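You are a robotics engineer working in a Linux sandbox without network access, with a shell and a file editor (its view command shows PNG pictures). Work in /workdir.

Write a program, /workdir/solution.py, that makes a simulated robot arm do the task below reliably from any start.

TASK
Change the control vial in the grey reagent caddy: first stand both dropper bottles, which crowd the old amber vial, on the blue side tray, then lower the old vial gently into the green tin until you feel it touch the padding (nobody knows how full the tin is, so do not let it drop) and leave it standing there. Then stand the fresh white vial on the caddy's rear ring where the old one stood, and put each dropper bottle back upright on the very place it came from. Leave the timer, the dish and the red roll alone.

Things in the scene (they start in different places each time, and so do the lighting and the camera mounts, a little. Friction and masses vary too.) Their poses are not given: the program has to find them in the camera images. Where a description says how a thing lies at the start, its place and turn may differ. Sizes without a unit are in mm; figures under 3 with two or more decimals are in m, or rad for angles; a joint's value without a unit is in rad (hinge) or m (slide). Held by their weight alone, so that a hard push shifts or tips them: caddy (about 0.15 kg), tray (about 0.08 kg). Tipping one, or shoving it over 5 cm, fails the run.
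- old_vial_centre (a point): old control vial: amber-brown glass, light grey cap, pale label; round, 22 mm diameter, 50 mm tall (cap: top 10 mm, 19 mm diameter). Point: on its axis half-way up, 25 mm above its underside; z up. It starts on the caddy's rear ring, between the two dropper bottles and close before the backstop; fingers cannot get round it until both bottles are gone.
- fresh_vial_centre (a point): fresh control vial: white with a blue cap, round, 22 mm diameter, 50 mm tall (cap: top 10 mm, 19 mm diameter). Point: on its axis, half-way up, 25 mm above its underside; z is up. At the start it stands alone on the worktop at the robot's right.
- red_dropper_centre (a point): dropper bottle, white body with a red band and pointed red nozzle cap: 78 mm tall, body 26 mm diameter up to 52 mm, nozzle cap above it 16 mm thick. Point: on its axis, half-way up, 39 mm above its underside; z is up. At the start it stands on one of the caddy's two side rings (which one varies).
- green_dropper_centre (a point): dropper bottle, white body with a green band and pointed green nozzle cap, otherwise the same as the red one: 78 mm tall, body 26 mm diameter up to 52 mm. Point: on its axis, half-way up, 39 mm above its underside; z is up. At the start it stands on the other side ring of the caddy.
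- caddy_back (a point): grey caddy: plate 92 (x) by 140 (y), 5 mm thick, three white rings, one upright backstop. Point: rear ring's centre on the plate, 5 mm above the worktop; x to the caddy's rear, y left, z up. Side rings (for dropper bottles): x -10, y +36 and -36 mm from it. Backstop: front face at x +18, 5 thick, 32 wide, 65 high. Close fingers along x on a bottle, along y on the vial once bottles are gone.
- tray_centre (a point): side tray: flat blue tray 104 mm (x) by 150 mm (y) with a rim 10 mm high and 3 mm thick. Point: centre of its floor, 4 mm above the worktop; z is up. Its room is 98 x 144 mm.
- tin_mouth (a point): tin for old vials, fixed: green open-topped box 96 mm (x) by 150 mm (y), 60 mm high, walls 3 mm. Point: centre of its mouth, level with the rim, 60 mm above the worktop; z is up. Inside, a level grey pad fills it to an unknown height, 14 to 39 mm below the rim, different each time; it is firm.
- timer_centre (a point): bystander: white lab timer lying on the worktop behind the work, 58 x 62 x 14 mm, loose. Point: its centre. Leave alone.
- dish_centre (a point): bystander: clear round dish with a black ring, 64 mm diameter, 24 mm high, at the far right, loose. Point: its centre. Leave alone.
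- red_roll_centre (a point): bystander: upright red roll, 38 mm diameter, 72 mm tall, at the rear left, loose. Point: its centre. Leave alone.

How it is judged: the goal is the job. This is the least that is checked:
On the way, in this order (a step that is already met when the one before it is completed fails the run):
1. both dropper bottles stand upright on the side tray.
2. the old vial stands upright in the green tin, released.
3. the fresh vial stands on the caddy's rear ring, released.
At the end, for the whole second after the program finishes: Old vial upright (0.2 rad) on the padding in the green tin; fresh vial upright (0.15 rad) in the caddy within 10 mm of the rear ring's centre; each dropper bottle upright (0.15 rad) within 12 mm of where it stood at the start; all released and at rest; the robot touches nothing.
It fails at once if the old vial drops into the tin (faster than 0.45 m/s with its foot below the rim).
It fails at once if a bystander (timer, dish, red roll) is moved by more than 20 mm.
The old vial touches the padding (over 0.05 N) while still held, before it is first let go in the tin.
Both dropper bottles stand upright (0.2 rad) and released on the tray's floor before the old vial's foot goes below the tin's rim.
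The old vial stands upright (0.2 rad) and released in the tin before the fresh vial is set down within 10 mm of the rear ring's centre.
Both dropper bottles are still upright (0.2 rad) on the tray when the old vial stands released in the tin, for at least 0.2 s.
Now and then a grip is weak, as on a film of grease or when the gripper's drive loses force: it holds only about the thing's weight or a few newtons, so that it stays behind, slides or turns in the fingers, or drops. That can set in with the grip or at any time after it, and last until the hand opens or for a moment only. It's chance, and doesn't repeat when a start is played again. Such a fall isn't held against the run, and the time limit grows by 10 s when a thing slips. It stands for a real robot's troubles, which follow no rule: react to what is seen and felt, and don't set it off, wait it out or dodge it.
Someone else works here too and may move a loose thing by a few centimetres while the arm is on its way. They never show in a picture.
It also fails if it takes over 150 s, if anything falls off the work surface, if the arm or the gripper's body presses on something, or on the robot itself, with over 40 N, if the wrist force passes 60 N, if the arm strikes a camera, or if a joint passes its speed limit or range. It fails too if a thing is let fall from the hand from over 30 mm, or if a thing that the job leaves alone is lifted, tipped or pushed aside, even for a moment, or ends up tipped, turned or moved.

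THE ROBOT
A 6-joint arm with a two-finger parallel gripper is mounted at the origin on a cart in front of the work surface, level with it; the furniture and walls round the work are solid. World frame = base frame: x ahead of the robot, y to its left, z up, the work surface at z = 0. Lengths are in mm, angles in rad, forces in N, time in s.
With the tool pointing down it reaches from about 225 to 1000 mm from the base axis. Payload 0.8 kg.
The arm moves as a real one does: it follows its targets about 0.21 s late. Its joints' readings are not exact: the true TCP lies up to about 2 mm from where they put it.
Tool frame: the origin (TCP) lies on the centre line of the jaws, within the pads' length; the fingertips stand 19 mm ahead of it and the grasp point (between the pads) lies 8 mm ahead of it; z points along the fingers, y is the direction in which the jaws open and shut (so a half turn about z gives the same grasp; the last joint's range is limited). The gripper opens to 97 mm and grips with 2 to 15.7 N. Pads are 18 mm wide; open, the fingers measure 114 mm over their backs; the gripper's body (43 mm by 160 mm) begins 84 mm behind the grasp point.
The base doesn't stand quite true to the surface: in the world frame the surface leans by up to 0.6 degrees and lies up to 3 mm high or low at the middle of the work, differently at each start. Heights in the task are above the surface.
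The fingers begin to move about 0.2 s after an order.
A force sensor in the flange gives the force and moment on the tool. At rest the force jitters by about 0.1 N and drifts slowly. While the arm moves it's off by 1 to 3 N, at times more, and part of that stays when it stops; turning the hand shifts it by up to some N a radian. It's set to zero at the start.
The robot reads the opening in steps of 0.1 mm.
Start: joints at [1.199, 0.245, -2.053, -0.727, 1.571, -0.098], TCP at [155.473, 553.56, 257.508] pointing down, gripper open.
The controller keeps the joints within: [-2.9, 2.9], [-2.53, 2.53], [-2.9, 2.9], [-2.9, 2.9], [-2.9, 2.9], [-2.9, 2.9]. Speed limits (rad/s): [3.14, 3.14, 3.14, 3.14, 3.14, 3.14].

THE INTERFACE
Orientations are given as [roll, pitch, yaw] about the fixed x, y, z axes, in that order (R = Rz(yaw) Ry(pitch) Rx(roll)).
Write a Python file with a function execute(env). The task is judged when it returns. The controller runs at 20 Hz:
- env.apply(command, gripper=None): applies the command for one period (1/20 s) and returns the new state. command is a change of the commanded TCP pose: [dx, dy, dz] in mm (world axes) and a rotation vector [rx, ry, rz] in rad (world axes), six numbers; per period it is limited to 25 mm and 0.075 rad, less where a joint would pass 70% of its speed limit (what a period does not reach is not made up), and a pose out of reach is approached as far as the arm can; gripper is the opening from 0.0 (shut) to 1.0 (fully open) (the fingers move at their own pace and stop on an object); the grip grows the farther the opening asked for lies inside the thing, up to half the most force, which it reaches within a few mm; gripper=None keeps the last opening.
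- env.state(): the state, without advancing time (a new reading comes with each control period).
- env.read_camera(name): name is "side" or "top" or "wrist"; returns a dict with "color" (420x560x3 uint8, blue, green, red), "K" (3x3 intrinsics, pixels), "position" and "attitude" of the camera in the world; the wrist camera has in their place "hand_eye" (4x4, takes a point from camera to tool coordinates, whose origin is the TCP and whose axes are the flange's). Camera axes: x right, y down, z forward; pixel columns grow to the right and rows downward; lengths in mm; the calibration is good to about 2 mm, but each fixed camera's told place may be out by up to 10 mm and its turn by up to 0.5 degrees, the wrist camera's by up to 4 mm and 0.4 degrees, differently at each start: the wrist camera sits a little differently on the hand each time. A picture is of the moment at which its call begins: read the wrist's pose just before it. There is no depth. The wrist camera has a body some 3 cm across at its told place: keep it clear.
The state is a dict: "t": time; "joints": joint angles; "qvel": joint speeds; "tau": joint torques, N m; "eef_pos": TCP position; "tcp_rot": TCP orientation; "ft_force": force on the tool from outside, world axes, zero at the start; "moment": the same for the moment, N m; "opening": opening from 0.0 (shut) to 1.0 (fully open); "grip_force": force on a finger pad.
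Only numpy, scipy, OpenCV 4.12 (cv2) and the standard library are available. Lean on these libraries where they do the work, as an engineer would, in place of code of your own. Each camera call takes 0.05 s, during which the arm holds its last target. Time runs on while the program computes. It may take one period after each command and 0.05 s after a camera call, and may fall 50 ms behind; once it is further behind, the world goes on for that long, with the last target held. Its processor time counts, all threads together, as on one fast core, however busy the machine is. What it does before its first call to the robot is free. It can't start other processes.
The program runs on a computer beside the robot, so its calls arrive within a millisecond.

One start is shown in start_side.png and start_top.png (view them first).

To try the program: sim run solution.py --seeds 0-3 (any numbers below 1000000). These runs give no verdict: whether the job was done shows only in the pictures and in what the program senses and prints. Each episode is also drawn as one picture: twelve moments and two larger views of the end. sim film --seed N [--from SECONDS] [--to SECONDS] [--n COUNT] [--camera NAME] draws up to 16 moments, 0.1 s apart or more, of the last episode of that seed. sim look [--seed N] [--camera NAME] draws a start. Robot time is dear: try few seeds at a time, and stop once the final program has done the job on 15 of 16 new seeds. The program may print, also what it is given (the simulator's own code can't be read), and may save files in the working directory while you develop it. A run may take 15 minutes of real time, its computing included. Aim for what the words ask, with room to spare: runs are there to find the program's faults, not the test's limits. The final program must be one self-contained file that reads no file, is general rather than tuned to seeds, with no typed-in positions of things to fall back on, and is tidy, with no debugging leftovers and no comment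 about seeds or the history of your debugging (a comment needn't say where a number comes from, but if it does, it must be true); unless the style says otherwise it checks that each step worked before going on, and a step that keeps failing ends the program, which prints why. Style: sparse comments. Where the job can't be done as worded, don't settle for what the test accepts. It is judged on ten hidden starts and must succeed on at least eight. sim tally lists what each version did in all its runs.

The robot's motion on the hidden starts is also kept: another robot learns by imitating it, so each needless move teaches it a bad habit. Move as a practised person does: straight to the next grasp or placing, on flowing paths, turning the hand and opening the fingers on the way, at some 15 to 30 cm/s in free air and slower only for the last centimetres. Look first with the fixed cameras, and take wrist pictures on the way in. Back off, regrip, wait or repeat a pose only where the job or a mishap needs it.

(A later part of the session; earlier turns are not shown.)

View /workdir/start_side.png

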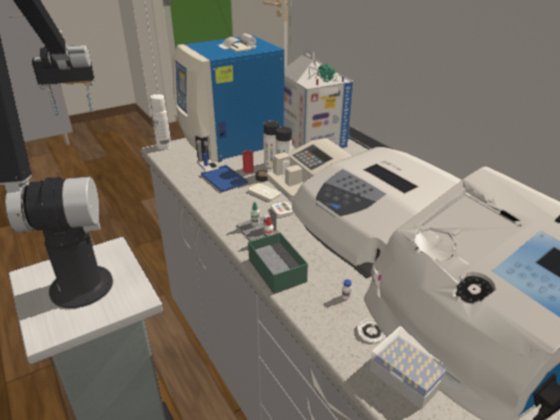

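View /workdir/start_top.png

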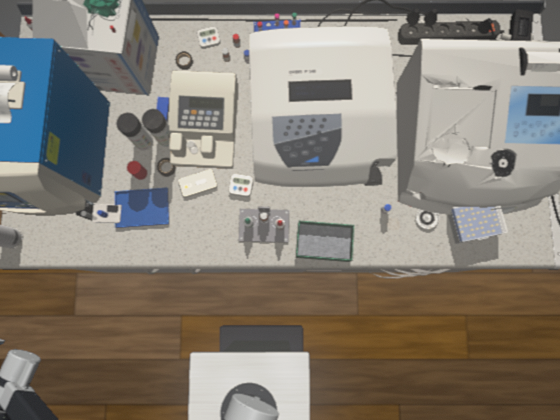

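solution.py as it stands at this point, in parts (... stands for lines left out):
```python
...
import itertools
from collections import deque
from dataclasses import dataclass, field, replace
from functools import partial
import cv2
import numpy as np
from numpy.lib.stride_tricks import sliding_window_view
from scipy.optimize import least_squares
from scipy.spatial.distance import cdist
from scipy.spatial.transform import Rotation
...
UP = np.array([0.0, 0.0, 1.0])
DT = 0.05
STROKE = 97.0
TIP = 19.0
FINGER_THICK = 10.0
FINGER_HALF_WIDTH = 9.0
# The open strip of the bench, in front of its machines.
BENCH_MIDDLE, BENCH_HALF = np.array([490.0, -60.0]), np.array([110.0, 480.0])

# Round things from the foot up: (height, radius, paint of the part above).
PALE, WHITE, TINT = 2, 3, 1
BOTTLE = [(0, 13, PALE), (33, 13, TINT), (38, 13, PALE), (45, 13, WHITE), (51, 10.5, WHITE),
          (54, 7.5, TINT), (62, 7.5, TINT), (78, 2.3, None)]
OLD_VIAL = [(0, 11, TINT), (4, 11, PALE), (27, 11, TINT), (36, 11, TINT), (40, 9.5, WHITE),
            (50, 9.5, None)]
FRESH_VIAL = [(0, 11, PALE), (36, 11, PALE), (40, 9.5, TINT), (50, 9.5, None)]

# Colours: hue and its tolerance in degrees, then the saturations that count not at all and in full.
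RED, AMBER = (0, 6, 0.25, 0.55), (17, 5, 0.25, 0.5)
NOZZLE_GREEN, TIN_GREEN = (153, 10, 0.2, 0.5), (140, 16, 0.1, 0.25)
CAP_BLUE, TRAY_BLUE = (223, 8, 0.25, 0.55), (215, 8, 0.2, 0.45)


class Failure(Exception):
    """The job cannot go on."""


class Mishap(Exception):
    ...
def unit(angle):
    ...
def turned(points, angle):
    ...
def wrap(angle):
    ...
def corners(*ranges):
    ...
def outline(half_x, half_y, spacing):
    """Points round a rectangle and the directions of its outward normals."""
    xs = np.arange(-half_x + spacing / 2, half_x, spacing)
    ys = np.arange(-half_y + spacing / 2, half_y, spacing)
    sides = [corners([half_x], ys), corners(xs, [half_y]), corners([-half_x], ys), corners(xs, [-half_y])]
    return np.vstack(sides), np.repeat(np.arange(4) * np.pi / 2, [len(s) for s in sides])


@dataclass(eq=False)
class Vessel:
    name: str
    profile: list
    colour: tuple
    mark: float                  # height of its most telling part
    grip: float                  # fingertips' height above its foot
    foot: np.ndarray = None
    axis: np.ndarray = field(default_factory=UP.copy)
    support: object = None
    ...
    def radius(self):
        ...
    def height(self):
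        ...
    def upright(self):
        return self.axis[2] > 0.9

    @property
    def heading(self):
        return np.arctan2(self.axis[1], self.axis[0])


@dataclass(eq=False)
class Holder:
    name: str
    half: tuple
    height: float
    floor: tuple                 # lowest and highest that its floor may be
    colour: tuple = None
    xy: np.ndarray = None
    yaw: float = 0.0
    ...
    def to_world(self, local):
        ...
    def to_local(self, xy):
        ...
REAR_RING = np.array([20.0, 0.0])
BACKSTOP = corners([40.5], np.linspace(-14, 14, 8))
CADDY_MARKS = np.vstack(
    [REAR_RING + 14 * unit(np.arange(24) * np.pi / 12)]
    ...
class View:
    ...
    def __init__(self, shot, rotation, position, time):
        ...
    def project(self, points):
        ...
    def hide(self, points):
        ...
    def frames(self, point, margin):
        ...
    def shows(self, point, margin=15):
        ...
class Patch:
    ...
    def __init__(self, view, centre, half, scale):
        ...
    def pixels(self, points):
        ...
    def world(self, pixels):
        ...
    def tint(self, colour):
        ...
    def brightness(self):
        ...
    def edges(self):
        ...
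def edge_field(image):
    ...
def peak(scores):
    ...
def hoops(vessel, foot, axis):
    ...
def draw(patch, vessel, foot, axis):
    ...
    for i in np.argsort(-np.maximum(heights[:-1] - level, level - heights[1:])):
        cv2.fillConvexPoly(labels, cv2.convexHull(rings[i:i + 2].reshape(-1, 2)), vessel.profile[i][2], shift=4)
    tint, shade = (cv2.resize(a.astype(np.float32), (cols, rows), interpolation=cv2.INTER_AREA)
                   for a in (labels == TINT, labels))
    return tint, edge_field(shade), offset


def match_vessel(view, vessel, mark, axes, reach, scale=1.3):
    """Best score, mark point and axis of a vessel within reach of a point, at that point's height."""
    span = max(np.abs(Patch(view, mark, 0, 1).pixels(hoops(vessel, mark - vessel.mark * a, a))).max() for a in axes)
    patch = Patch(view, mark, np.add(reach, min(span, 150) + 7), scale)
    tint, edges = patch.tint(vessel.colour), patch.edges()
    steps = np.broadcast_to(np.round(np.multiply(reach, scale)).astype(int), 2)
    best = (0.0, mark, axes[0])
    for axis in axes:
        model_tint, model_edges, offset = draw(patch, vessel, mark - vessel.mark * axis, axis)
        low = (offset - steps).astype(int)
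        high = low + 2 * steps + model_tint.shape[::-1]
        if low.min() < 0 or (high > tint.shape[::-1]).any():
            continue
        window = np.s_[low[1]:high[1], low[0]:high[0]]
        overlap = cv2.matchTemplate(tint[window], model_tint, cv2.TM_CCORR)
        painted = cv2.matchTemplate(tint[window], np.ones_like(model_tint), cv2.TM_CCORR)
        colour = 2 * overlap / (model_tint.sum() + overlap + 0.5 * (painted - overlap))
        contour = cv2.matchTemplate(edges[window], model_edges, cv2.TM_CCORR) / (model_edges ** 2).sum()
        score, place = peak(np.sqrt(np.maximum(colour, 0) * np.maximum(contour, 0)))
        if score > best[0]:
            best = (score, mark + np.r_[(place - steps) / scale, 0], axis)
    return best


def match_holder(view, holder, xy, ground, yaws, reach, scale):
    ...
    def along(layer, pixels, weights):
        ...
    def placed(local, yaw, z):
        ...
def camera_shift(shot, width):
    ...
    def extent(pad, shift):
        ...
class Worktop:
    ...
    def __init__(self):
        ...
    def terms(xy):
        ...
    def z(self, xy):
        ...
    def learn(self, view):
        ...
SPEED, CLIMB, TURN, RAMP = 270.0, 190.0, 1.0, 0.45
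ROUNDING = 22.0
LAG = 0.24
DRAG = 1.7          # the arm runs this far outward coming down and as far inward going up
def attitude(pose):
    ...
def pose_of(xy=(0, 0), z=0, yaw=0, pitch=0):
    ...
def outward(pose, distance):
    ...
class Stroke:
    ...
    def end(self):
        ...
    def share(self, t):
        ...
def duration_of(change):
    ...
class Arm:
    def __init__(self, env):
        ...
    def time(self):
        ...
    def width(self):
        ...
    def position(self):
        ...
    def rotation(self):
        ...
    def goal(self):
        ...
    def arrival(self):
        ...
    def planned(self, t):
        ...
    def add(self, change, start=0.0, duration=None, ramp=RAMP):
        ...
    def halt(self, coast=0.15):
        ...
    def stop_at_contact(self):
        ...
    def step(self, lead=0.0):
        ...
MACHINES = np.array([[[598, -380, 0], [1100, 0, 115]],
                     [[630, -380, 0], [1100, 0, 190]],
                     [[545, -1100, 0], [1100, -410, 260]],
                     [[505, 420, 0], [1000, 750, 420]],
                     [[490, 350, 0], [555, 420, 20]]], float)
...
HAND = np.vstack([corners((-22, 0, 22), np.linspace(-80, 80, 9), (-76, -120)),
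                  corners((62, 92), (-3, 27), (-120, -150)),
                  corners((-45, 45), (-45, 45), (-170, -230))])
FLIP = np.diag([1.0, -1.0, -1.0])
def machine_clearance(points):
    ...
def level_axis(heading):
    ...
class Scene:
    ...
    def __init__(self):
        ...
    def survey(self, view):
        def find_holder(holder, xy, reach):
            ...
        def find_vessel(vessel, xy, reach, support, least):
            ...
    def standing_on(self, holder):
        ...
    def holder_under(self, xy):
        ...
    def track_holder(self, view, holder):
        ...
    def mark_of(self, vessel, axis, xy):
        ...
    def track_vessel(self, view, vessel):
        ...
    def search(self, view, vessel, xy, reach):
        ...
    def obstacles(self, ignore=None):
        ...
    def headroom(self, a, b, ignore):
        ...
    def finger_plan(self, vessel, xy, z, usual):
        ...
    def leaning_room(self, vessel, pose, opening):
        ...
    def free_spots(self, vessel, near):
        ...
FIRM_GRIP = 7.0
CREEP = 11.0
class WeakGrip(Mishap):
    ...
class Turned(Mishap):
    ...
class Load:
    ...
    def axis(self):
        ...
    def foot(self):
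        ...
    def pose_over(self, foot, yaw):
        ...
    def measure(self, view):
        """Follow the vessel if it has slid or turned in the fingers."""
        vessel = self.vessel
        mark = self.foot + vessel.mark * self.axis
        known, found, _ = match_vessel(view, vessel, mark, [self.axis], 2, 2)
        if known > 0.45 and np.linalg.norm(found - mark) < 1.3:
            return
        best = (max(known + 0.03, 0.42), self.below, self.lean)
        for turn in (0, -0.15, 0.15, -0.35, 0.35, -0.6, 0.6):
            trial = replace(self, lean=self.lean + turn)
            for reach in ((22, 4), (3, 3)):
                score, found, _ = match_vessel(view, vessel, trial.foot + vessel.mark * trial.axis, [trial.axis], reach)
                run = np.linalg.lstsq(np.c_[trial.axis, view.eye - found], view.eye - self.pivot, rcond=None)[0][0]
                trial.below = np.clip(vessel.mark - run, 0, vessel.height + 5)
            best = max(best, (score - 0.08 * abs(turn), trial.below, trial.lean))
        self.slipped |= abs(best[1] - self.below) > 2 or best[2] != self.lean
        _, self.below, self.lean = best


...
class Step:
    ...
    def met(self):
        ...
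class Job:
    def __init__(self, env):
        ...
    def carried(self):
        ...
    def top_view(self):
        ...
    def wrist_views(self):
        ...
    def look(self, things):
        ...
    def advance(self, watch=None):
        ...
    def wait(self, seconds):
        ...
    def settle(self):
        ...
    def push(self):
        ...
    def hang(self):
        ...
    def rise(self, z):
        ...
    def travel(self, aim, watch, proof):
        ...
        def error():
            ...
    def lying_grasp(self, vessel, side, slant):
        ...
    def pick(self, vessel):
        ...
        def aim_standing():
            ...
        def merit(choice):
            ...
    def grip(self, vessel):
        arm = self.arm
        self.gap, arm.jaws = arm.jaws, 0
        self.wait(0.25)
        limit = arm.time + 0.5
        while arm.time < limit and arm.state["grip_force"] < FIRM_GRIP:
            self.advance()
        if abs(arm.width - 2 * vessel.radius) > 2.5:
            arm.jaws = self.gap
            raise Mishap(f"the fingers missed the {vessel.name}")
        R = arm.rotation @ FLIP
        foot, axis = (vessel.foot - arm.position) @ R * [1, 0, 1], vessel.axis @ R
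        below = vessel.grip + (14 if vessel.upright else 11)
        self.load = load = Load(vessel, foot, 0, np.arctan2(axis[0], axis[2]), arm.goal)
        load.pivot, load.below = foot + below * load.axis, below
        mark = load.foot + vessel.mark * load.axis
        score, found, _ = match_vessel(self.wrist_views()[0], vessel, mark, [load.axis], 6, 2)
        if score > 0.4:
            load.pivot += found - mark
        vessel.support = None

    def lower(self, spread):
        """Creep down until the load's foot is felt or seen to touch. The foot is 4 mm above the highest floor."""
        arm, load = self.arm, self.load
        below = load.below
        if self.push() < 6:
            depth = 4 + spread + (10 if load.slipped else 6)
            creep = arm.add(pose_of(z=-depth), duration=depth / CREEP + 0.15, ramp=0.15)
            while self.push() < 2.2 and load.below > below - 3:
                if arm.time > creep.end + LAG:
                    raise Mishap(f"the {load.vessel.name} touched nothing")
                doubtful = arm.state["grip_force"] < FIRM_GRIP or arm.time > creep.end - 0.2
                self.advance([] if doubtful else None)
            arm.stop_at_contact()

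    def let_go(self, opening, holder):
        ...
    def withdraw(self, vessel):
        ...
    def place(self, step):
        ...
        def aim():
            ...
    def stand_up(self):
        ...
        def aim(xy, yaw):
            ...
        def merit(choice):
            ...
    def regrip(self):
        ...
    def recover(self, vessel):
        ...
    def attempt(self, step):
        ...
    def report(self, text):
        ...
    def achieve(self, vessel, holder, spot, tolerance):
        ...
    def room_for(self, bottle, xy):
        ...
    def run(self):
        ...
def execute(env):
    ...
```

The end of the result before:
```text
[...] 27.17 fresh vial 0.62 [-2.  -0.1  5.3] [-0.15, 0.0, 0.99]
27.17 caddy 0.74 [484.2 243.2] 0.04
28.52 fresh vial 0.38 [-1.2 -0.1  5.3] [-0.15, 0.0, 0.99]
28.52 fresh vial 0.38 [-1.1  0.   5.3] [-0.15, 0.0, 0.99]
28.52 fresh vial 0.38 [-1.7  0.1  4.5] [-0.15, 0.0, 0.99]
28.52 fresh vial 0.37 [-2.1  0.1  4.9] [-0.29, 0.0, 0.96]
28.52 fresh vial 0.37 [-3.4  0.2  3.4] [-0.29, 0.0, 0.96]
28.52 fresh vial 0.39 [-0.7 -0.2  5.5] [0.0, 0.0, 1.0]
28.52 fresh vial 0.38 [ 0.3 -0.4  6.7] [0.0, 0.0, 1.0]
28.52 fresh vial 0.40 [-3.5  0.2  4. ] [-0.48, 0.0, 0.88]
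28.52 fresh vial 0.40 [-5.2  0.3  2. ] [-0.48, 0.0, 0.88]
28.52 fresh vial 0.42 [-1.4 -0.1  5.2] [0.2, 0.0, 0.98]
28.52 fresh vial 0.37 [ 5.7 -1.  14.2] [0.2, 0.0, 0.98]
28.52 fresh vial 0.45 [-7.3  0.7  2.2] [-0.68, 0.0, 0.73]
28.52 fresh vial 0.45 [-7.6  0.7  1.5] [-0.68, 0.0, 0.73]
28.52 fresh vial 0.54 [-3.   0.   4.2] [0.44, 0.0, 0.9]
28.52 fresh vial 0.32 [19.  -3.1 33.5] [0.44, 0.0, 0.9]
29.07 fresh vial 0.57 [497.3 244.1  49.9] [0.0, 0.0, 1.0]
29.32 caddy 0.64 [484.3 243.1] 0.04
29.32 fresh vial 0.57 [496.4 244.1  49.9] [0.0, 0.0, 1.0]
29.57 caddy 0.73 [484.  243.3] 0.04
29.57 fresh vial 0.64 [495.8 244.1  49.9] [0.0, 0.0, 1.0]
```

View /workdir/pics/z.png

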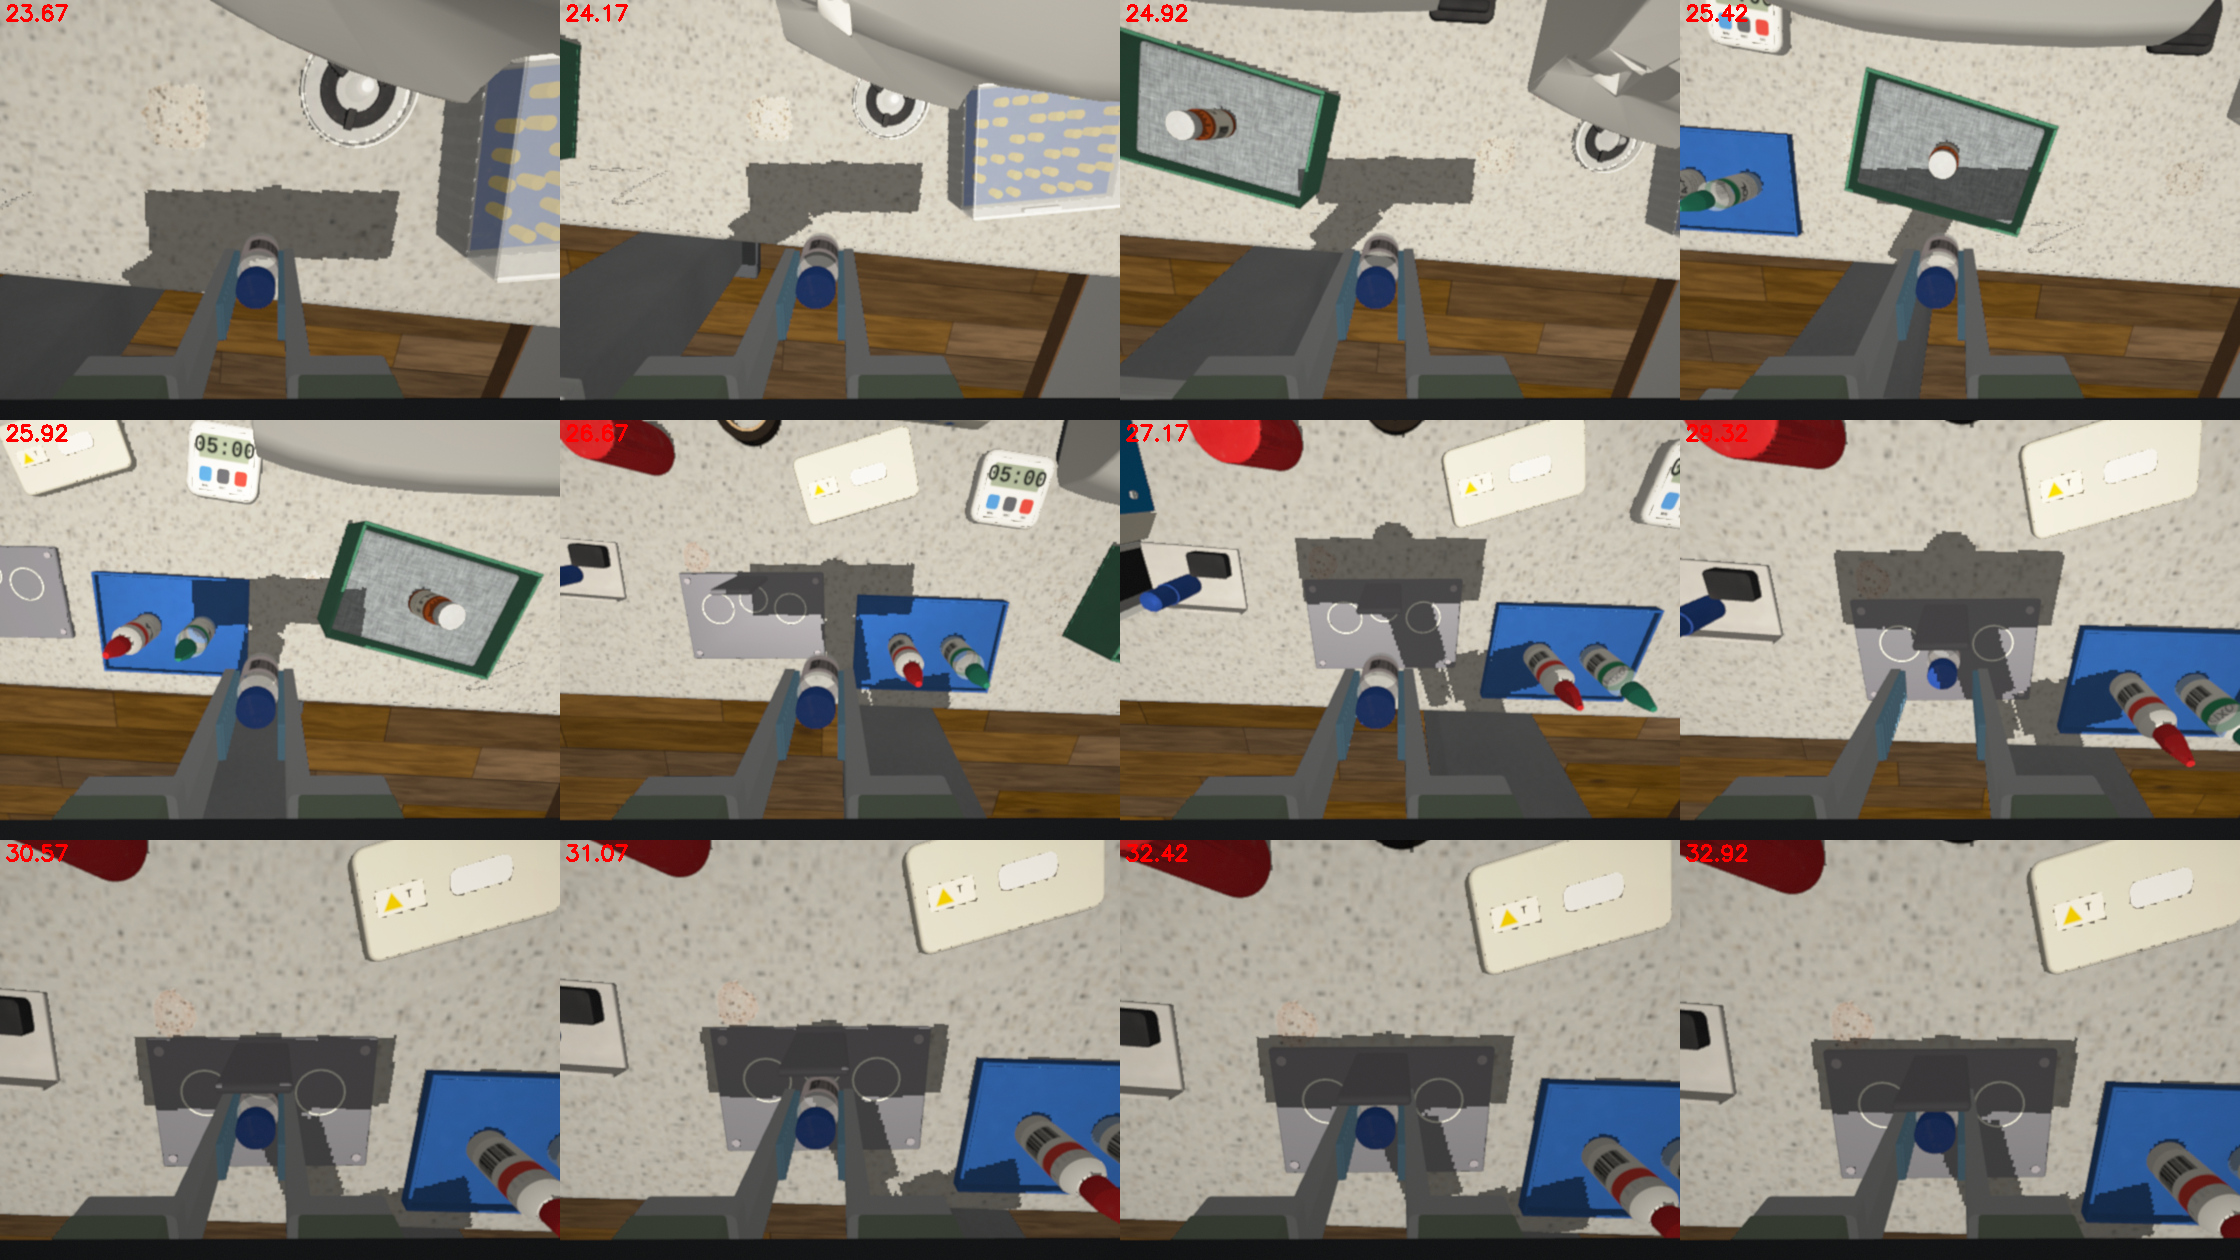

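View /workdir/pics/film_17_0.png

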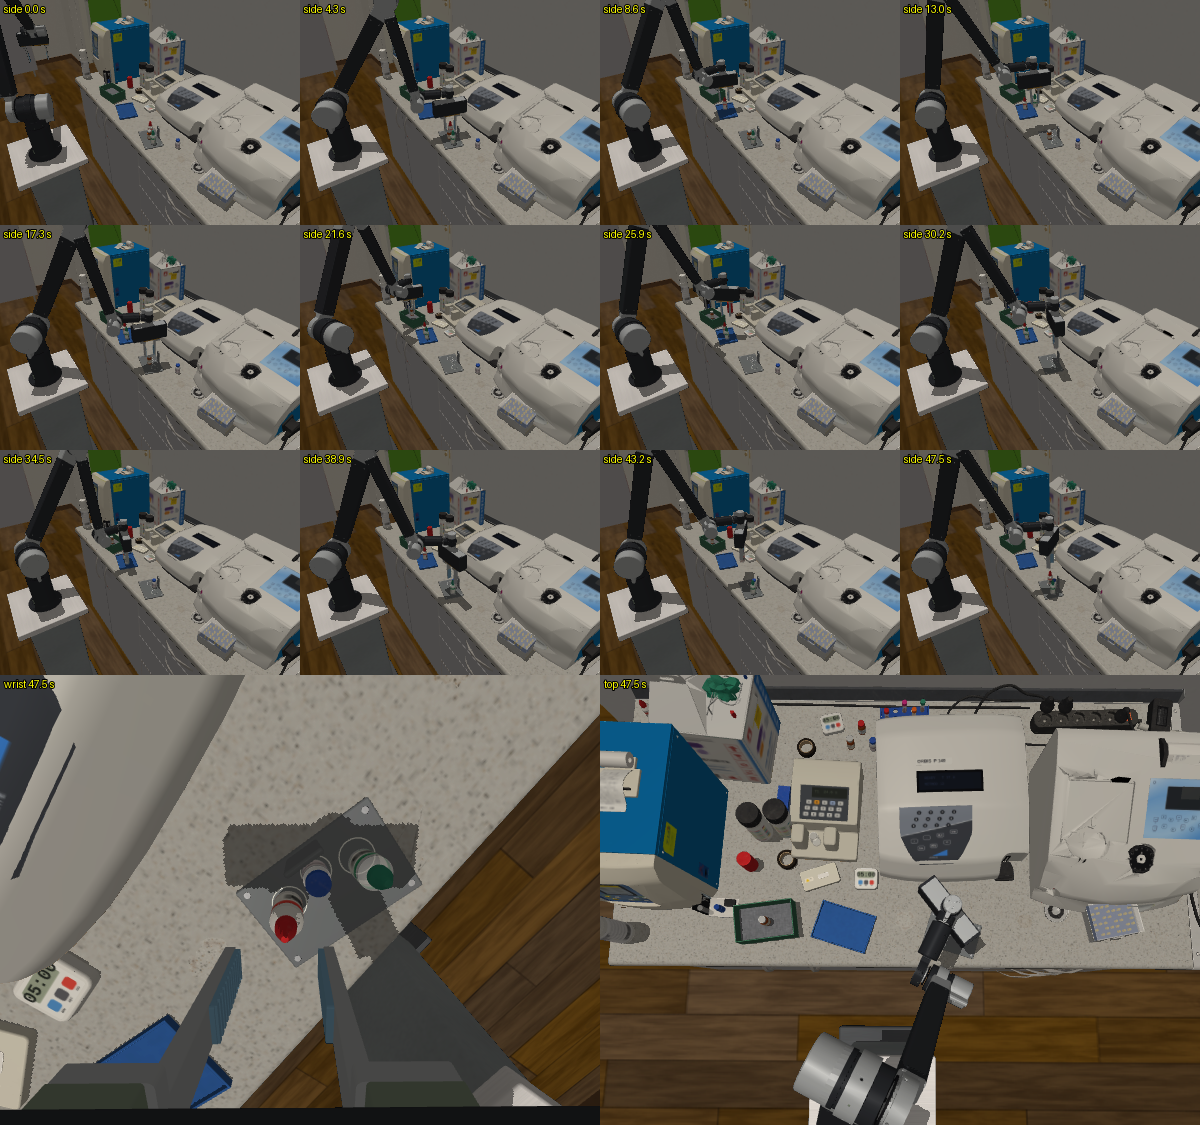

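```bash
cd /workdir; cat > ih.py <<'E'
from solution import *
import pickle,sys,glob
def load(tag):
    d=pickle.load(open('d/r%s.pkl'%tag,'rb'))
    for s,c,n in d['I']: c['color']=cv2.imdecode(c['color'],1)
    d['shift']=camera_shift(d['I'][1][1],97);return d
def inner(d,t):
    s,c,n=min(d['I'],key=lambda i:abs(i[0]['t']-t));e=c['hand_eye']
    v=View(c,FLIP@e[:3,:3],FLIP@(e[:3,3]+d['shift']),t);w=s['opening']*97
    for side in (-1, 1): v.hide(corners((-9, 9), side * (w / 2 + np.array([0.5, 11])), (-TIP, 60)))
    return v
if __name__=='__main__':
  S=Scene();out=[]
  for tag,ts in (('28387772',(6,12.5,19.5,29.6)),('28433815',(5,12,18,26.5))):
    d=load(tag);row=[]
    for t,v in zip(ts,S.vessels):
        w=inner(d,t);foot=np.array([0,0,-v.grip-TIP-2.]);sc,m,_=match_vessel(w,v,foot+v.mark*UP,[UP],6,2);foot=m-v.mark*UP;print(sc,foot)
        im=cv2.resize(w.image[215:355,215:300],None,fx=6,fy=6,interpolation=cv2.INTER_CUBIC)
        for r in hoops(v,foot,UP):
            for p in (w.project(r)-[215,215]+.5)*6: cv2.circle(im,tuple(int(a) for a in p),2,(0,255,255),-1)
        row.append(im)
    out.append(np.hstack(row))
  cv2.imwrite('pics/z.png',np.vstack(out))
E
python3 ih.py
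```

View /workdir/pics/z.png

```text
0.7669875621795654 [ -0.4579339   -0.19214471 -39.        ]
0.7589817643165588 [ -0.39312699  -0.21756594 -39.        ]
0.6376909017562866 [ -1.11969286   0.04877065 -35.        ]
0.6557160019874573 [ 3.38889763e-01 -2.10312987e-03 -3.50000000e+01]
0.7436665296554565 [ 7.55188182e-01 -2.06595324e-02 -3.90000000e+01]
0.6566751599311829 [  0.49824975   0.10130016 -39.        ]
0.6636960506439209 [-1.04829095e-01  1.68818682e-02 -3.50000000e+01]
0.6541297435760498 [-2.74123792e-02 -1.03055518e-02 -3.50000000e+01]
```

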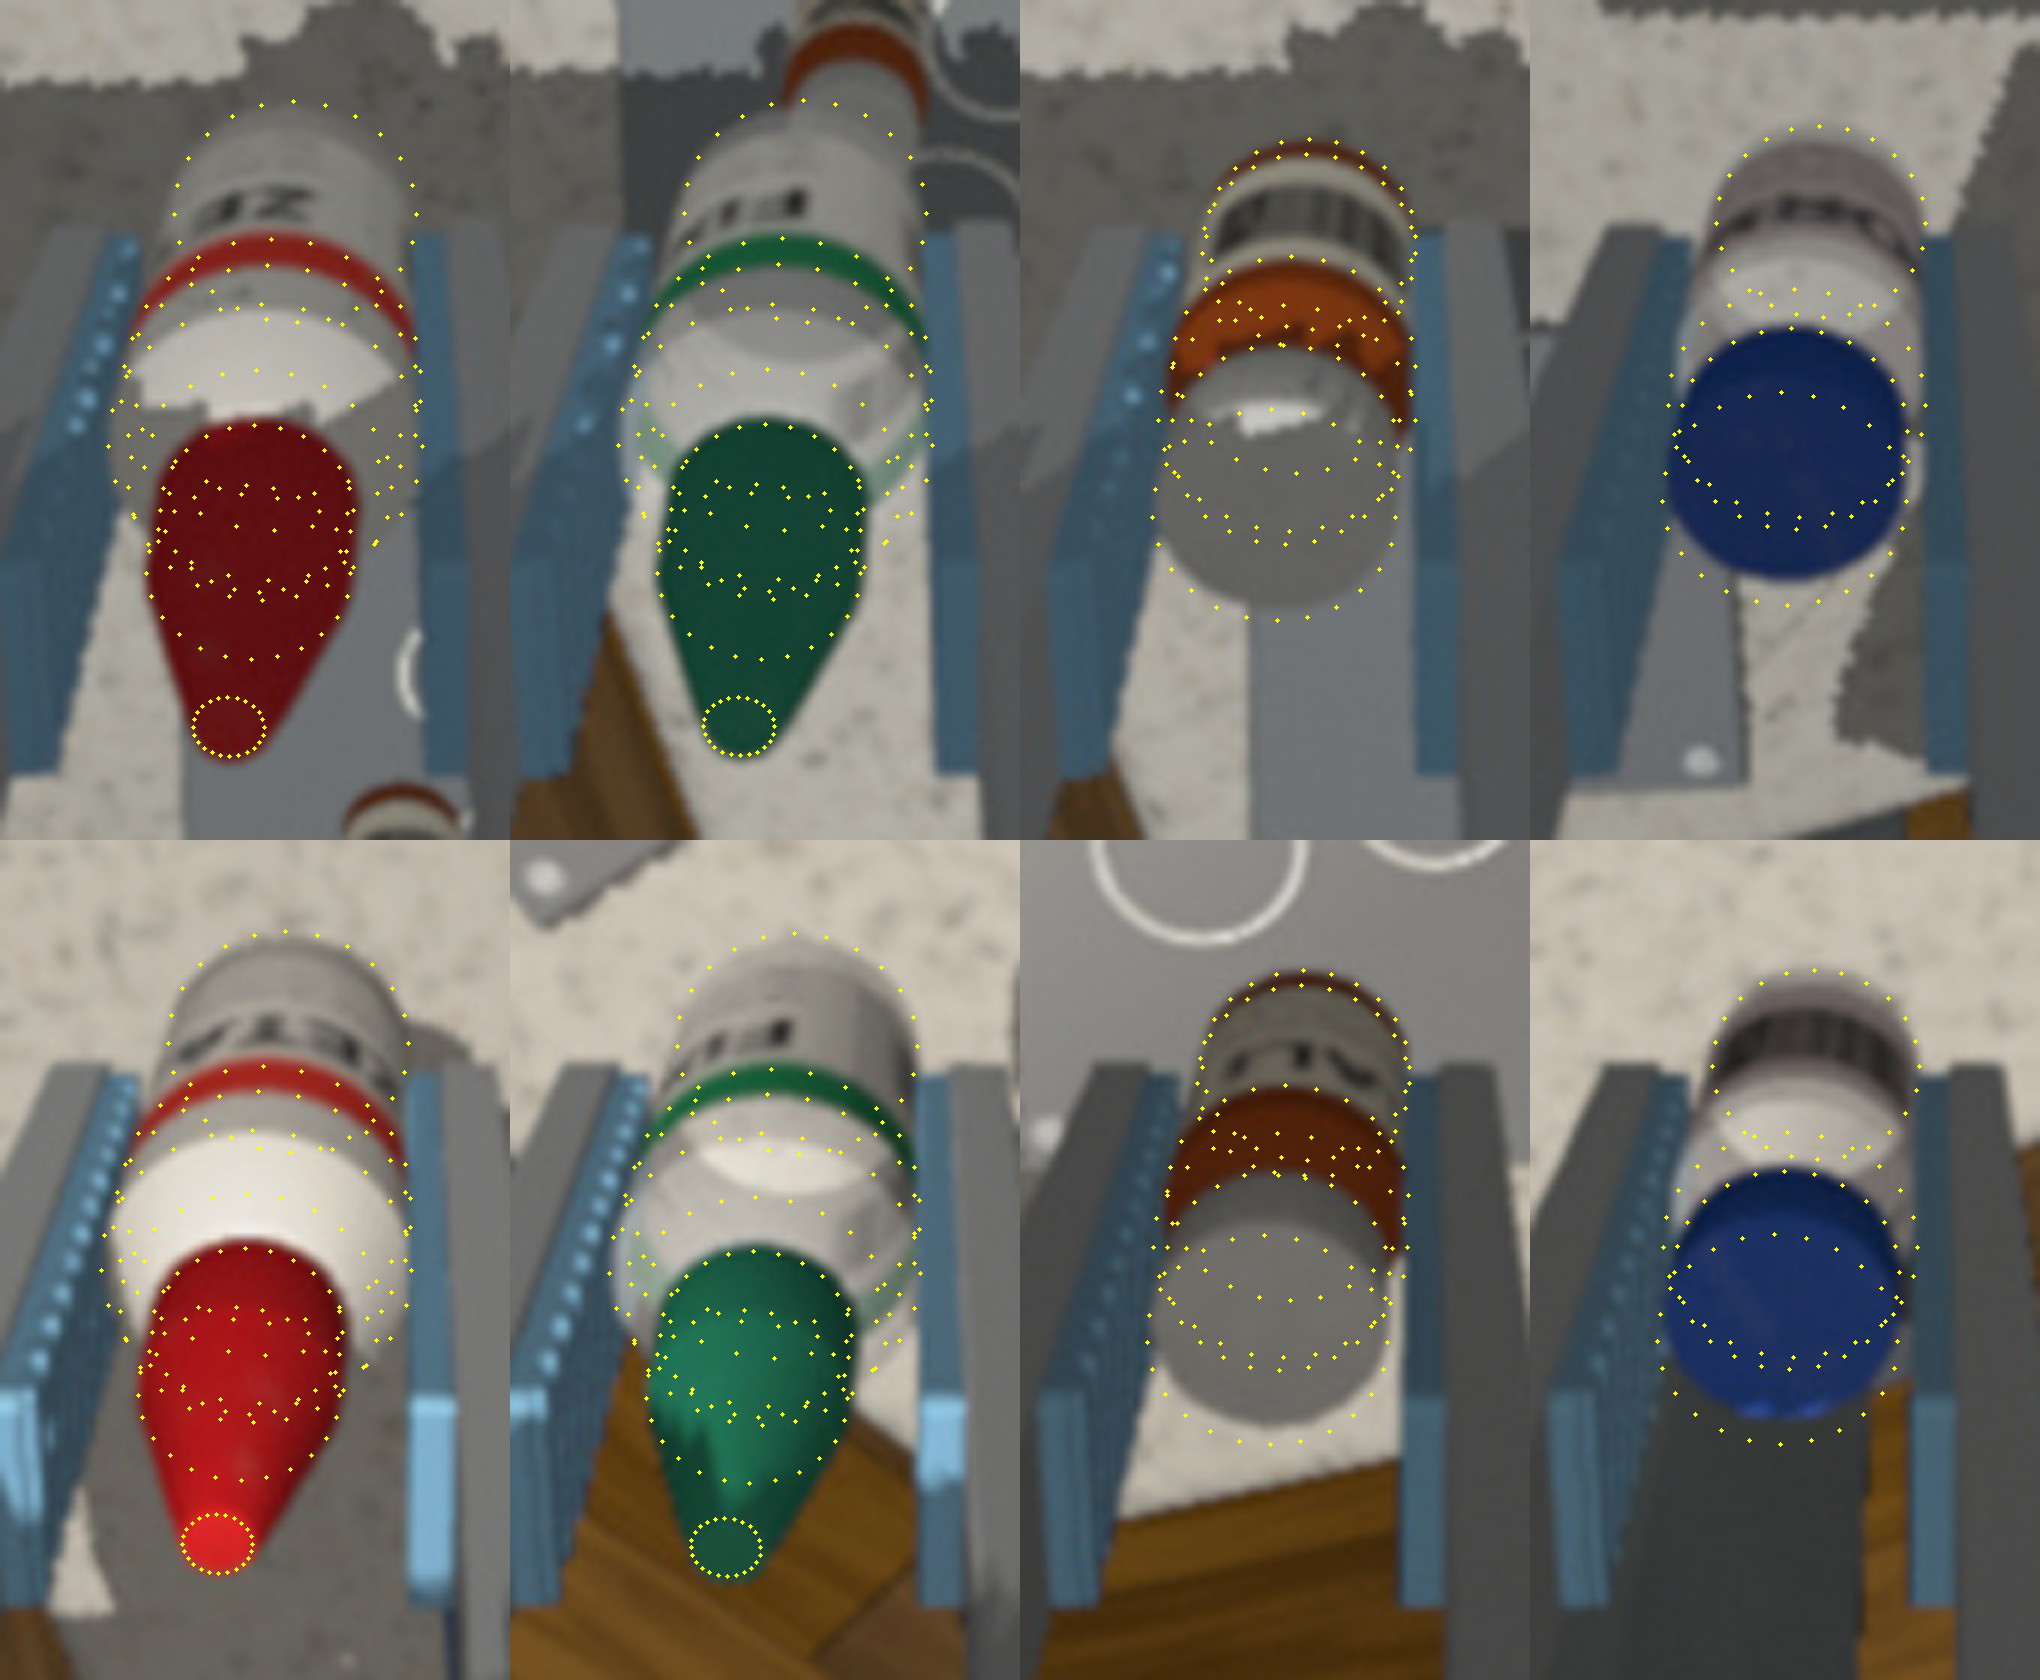

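```bash
cd /workdir; python3 - <<'E'
s=open('p1.py').read()
s=s.replace("axes, reach, scale=1.3):","axes, reach, scale=1.3, edge_share=0.5):").replace("peak(np.sqrt(np.maximum(colour, 0) * np.maximum(contour, 0)))","peak(np.maximum(colour, 0) ** (1 - edge_share) * np.maximum(contour, 0) ** edge_share)")
open('p1.py','w').write(s)
E
cat p1.py p2.py > solution.py
cat > fitp.py <<'E'
from ih import *
from scipy.optimize import minimize
np.set_printoptions(precision=2,suppress=True,linewidth=200)
S=Scene();W={'old vial':[],'fresh vial':[]}
for tag in '28387772 28381485 28433815 28370310'.split():
    d=load(tag)
    for name in W:
        rows=[(t,r) for t,n,r in d['LOG'] if n==name and r[0]>.55 and t>0.2]
        ins=[x for x in rows if x[1][1][0]<100];outs=[x for x in rows if x[1][1][0]>100]
        for t,r in ins[1:8:3]: W[name].append((inner(d,t),r[1]))
        for t,r in outs[::max(1,len(outs)//4)]:
            s,c,n=min(d['I'],key=lambda i:abs(i[0]['t']-t));v=inner(d,t);R=Rotation.from_euler('xyz',s['tcp_rot']).as_matrix()@FLIP
            v.R,v.eye=R@v.R,s['eef_pos']+R@v.eye;W[name].append((v,r[1]))
    hs=[];
    for s,c,n in d['I'][2::3]:
        h=cv2.cvtColor(c['color'][:235].astype('f4'),cv2.COLOR_BGR2HSV);m=(h[...,0]>205)&(h[...,0]<235)&(h[...,1]>.55);hs.append(h[m][:,0])
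    v=[x for x in W['fresh vial'] if x[1][0]<100][-1];u=v[0].project(v[1]).astype(int);h=cv2.cvtColor(v[0].image[u[1]-8:u[1]+8,u[0]-8:u[0]+8].astype('f4'),cv2.COLOR_BGR2HSV)
    print(np.percentile(np.concatenate(hs),[5,50,90]),np.percentile(h[...,0],[5,50,95]))
for v,f,x0 in ((S.fresh,lambda x:[(0,11,PALE),(x[0],11,WHITE),(x[1],x[3]-2,WHITE),(x[1],x[3],TINT),(50,x[3],None)],[33,43.5,0,9.2]),
   (S.old,lambda x:[(0,11,TINT),(x[2],11,PALE),(x[4],11,TINT),(x[0],11,TINT),(x[1],x[3]-2,TINT),(x[1],x[3],WHITE),(50,x[3],None)],[34,42.5,4,9.2,27])):
    def sc(p,e=.4): return np.mean([match_vessel(w,replace(v,profile=p),m,[UP],4,2,e)[0] for w,m in W[v.name]])
    print(v.name,sc(v.profile),sc(v.profile,0),sc(f(x0)))
    r=minimize(lambda x:-sc(f(x)),x0,method='Nelder-Mead',options=dict(maxfev=120,initial_simplex=np.vstack([x0,x0+np.diag([2,1.5,1,.4,1.5][:len(x0)])])));print(r.x,-r.fun,sc(f(r.x),0))
E
OMP_NUM_THREADS=1 python3 fitp.py
```

```text
[214.15 215.33 216.24] [221.38 223.   224.15]
[213.53 215.33 218.08] [221.41 222.86 224.12]
[214.8  216.12 217.42] [221.1  221.67 223.81]
[213.85 215.17 218.36] [220.31 221.61 224.48]
fresh vial 0.7067184974165523 0.8900871224263135 0.7618859795963063
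[28.7  41.44  4.29  8.67] 0.7701084631330827 0.9679806933683508
old vial 0.7045996266026651 0.8418677968363608 0.6876225144632401
[29.09 40.72 -0.04  9.23 30.44] 0.7494187989542561 0.905268621060156
```

```bash
cd /workdir; python3 - <<'E'
s=open('p1.py').read()
a=s.index("OLD_VIAL =");b=s.index("\n# Colours")
s=s[:a]+'''OLD_VIAL = [(0, 11, TINT), (2.5, 11, PALE), (28.5, 11, TINT), (31, 11, TINT), (41, 7.2, WHITE),
            (41, 9.2, WHITE), (50, 9.2, None)]
FRESH_VIAL = [(0, 11, PALE), (29, 11, WHITE), (41.4, 6.7, WHITE), (41.4, 8.8, TINT), (50, 8.8, None)]
'''+s[b:]
s=s.replace("(223, 8, 0.25","(224, 4, 0.25")
open('p1.py','w').write(s)
s=open('p2.py').read()
a=s.index("        known, found, _ = match_vessel(view, vessel, mark, [self.axis], 2, 2)");b=s.index("\n\n@dataclass(eq=False)\nclass Step")
s=s[:a]+'''        known, found, _ = match_vessel(view, vessel, mark, [self.axis], 2, 2, 0.1)
        if known > 0.6 and np.linalg.norm(found - mark) < 1:
            return
        best = (max(match_vessel(view, vessel, mark, [self.axis], 0, 2, 0.1)[0] + 0.03, 0.6), self.below, self.lean)
        for turn in (0, -0.25, 0.25, -0.5, 0.5, -0.8, 0.8):
            trial = replace(self, lean=self.lean + turn)
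            for reach, scale in (((24, 6), 1), (2, 2)):
                mark = trial.foot + vessel.mark * trial.axis
                score, found, _ = match_vessel(view, vessel, mark, [trial.axis], reach, scale, 0.1)
                run = np.linalg.lstsq(np.c_[trial.axis, view.eye - found], view.eye - self.pivot, rcond=None)[0][0]
                trial.below = np.clip(vessel.mark - run, 0, vessel.height + 5)
            best = max(best, (score - 0.06 * (turn != 0), trial.below, trial.lean))
            if best[0] > 0.8:
                break
        self.slipped |= abs(best[1] - self.below) > 2 or best[2] != self.lean
        _, self.below, self.lean = best
'''+s[b:]
s=s.replace("mark, [load.axis], 6, 2)\n        if score > 0.4:","mark, [load.axis], 6, 2, 0.1)\n        if score > 0.55:")
s=s.replace('''            while self.push() < 2.2 and load.below > below - 3:
                if arm.time > creep.end + LAG:
                    raise Mishap(f"the {load.vessel.name} touched nothing")
''','''            while self.push() < 2.2 and load.below > below - 3:
                if arm.time > creep.end + LAG:
                    self.report(f"the {load.vessel.name} is below floor level, so it has slid up in the fingers")
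                    break
''')
open('p2.py','w').write(s)
E
cat p1.py p2.py > solution.py; cat solution.py rec.py > dev.py; time sim run dev.py --seeds 3-10
```

```text
seed 3: ran (43.73 s, 0.17 s of it while the program computed)
  peaks (forces smoothed over 0.04 s; joint_speed as a share of its limit): {'wrist_N': 12.32, 'joint_speed': 0.42}; upsets: ['tray was moved 25 mm at 2.0 s']
  printed:
       floor 2.2 open 42 yaw 1.48 err [-0.9  0.5] spot [  0. -28.]
      7.4 s: the green bottle stands at the tray
       floor 3.4 open 42 yaw 1.36 err [-0.7  0.3] spot [ 0. 28.]
     13.1 s: the red bottle stands at the tray
     16.2 s: the grip on the old vial is weak
       floor 42.9 open 38 yaw 0.10 err [-0.9  0.5] spot [0. 0.]
     21.6 s: the old vial stands at the tin
       floor 6.2 open 38 yaw 0.04 err [-0.4  0. ] spot [20.  0.]
     29.9 s: the fresh vial stands at the caddy
       floor 5.1 open 42 yaw 0.04 err [-0.4  0. ] spot [-11.8 -23.1]
     35.4 s: the red bottle stands at the caddy
       floor 5.2 open 42 yaw -0.62 err [-0.4 -0.1] spot [13.3 40.3]
     41.5 s: the green bottle stands at the caddy
    tag 28736545
seed 4: ran (43.98 s, 0.17 s of it while the program computed)
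  peaks (forces smoothed over 0.04 s; joint_speed as a share of its limit): {'wrist_N': 13.92, 'joint_speed': 0.45}
  printed:
       floor 3.6 open 42 yaw 1.36 err [-0.5  0.6] spot [  0. -28.]
      7.9 s: the green bottle stands at the tray
       floor 3.9 open 42 yaw 1.36 err [-0.6  0.7] spot [ 0. 28.]
     13.6 s: the red bottle stands at the tray
       floor 29.7 open 38 yaw -0.26 err [-0.6 -0.3] spot [0. 0.]
     21.7 s: the old vial stands at the tin
       29.41 in hand 24.7 0.00
       floor 3.2 open 38 yaw -0.26 err [-1.8  0. ] spot [20.  0.]
     30.1 s: the fresh vial stands at the caddy
       floor 5.1 open 42 yaw -0.20 err [-0.8  0.3] spot [ -6.1 -38.5]
     35.7 s: the red bottle stands at the caddy
       floor 4.9 open 42 yaw -0.92 err [-0.8  0.1] spot [10.4 36.3]
     41.8 s: the green bottle stands at the caddy
    tag 28757623
seed 5: ran (45.2 s, 0.2 s of it while the program computed)
  peaks (forces smoothed over 0.04 s; joint_speed as a share of its limit): {'wrist_N': 12.17, 'joint_speed': 0.25}
  printed:
       floor 5.7 open 42 yaw 1.36 err [-0.1  0.2] spot [ 0. 10.]
      8.0 s: the green bottle stands at the tray
       floor 4.9 open 42 yaw 1.30 err [-0.2  0.1] spot [  0. -46.]
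     15.3 s: the red bottle stands at the tray
       floor 42.4 open 38 yaw -0.14 err [-0.7 -0.1] spot [0. 0.]
     21.9 s: the old vial stands at the tin
       floor 5.3 open 38 yaw -0.14 err [-0.4  0.5] spot [20.  0.]
     28.4 s: the fresh vial stands at the caddy
       floor 4.4 open 42 yaw -0.14 err [-0.7  0.4] spot [-10.  -26.5]
     35.5 s: the red bottle stands at the caddy
       floor 4.4 open 42 yaw -0.80 err [-0.7  0.1] spot [ 9.6 35.6]
     43.0 s: the green bottle stands at the caddy
    tag 28757709
seed 6: ran (48.83 s, 0.17 s of it while the program computed)
  peaks (forces smoothed over 0.04 s; joint_speed as a share of its limit): {'wrist_N': 11.1, 'joint_speed': 0.24}
  printed:
       floor 3.6 open 42 yaw 1.18 err [-0.5  0.1] spot [ 0. 10.]
      8.6 s: the red bottle stands at the tray
       floor 3.5 open 42 yaw 1.18 err [-0.5  0.3] spot [  0. -46.]
     16.4 s: the green bottle stands at the tray
       floor 22.5 open 38 yaw 0.16 err [-0.8  0.1] spot [0. 0.]
     24.8 s: the old vial stands at the tin
       floor 5.3 open 38 yaw -0.08 err [-0.4  0.6] spot [20.  0.]
     31.9 s: the fresh vial stands at the caddy
       floor 5.1 open 42 yaw 0.16 err [-0.6  0.5] spot [ -2.5 -31.5]
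     39.1 s: the green bottle stands at the caddy
       floor 5.0 open 42 yaw -0.32 err [-0.7  0.3] spot [-2.1 33.9]
     46.6 s: the red bottle stands at the caddy
    tag 28759439
seed 7: ran (47.43 s, 0.18 s of it while the program computed)
  peaks (forces smoothed over 0.04 s; joint_speed as a share of its limit): {'wrist_N': 13.94, 'joint_speed': 0.39}
  printed:
       floor 4.7 open 42 yaw 1.30 err [-0.6  0.2] spot [ 0. 28.]
      9.0 s: the red bottle stands at the tray
       floor 4.3 open 42 yaw 1.30 err [-0.5  0.4] spot [  0. -28.]
     15.7 s: the green bottle stands at the tray
       floor 35.8 open 38 yaw 1.30 err [-0.7  0. ] spot [0. 0.]
     24.0 s: the old vial stands at the tin
       floor 5.4 open 38 yaw -0.20 err [-0.5  0.6] spot [20.  0.]
     32.3 s: the fresh vial stands at the caddy
       floor 4.6 open 42 yaw -0.08 err [-0.6  0.8] spot [ -8.3 -33.1]
     38.7 s: the green bottle stands at the caddy
       floor 4.5 open 42 yaw -0.62 err [-0.7  0.5] spot [ 7.  42.9]
     45.2 s: the red bottle stands at the caddy
    tag 28858721
seed 8: ran (42.07 s, 0.17 s of it while the program computed)
  peaks (forces smoothed over 0.04 s; joint_speed as a share of its limit): {'wrist_N': 13.69, 'joint_speed': 0.48}; upsets: ['tray was moved 16 mm at 2.5 s']
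  printed:
       floor 3.5 open 42 yaw 0.88 err [-0.3  0.1] spot [ 0. 10.]
      7.0 s: the green bottle stands at the tray
       floor 3.7 open 42 yaw 1.66 err [-0.5  0.1] spot [  0. -46.]
     13.5 s: the red bottle stands at the tray
       floor 35.5 open 38 yaw 1.66 err [-0.7  0.4] spot [0. 0.]
     20.4 s: the old vial stands at the tin
       24.27 in hand 30.7 0.00
       floor 5.0 open 38 yaw 0.04 err [-0.5  0.1] spot [20.  0.]
     28.1 s: the fresh vial stands at the caddy
       floor 5.4 open 42 yaw 0.46 err [-0.2  0.3] spot [  4.9 -40. ]
     33.8 s: the red bottle stands at the caddy
       floor 5.5 open 42 yaw -0.14 err [-0.1  0.2] spot [-5.4 28.8]
     39.9 s: the green bottle stands at the caddy
    tag 28921860
seed 9: ran (49.38 s, 0.42 s of it while the program computed)
  peaks (forces smoothed over 0.04 s; joint_speed as a share of its limit): {'wrist_N': 14.39, 'joint_speed': 0.26}; upsets: ['tray was moved 22 mm at 2.5 s']
  printed:
       floor 4.3 open 42 yaw 1.60 err [-0.4  0.4] spot [ 0. 28.]
      9.8 s: the green bottle is not standing where it was put
     11.3 s: the green bottle stands at the tray
       floor 4.7 open 42 yaw 1.60 err [-0.6  0.2] spot [  0. -28.]
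     17.7 s: the red bottle stands at the tray
       floor 29.0 open 38 yaw 0.10 err [-0.4 -0.2] spot [0. 0.]
     26.6 s: the old vial stands at the tin
       floor 5.4 open 38 yaw 0.10 err [-0.2  0.7] spot [20.  0.]
     34.7 s: the fresh vial stands at the caddy
       floor 4.7 open 42 yaw 0.16 err [-0.3  0.7] spot [ -4.1 -40. ]
     40.8 s: the red bottle stands at the caddy
       floor 5.2 open 42 yaw -0.56 err [-0.4  0.5] spot [10.1 35.9]
     47.2 s: the green bottle stands at the caddy
    tag 28941867
seed 10: ran (45.51 s, 0.21 s of it while the program computed)
  peaks (forces smoothed over 0.04 s; joint_speed as a share of its limit): {'wrist_N': 13.61, 'joint_speed': 0.47}
  printed:
       floor 4.1 open 42 yaw 1.30 err [-0.6  0.4] spot [ 0. 28.]
      8.4 s: the green bottle stands at the tray
       floor 4.2 open 42 yaw 1.30 err [-0.6  0.5] spot [  0. -28.]
     15.1 s: the red bottle stands at the tray
       floor 44.9 open 38 yaw -0.20 err [-0.4  0. ] spot [0. 0.]
     22.9 s: the old vial stands at the tin
       floor 4.6 open 38 yaw -0.20 err [-0.6  0.7] spot [20.  0.]
     30.7 s: the fresh vial stands at the caddy
       floor 4.6 open 42 yaw 0.16 err [-0.6  0.7] spot [  2.4 -36.4]
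     36.8 s: the red bottle stands at the caddy
       floor 4.5 open 42 yaw 1.24 err [-0.8  0.6] spot [13.7 39. ]
     43.3 s: the green bottle stands at the caddy
    tag 28850732
seed 3 drawn, picture: /workdir/pics/film_25_3.png
seed 4 drawn, picture: /workdir/pics/film_25_4.png
seed 5 drawn, picture: /workdir/pics/film_25_5.png
seed 6 drawn, picture: /workdir/pics/film_25_6.png
seed 7 drawn, picture: /workdir/pics/film_25_7.png
seed 8 drawn, picture: /workdir/pics/film_25_8.png
seed 9 drawn, picture: /workdir/pics/film_25_9.png
seed 10 drawn, picture: /workdir/pics/film_25_10.png
8 run

real	5m9.134s
user	0m0.037s
sys	0m0.000s
```

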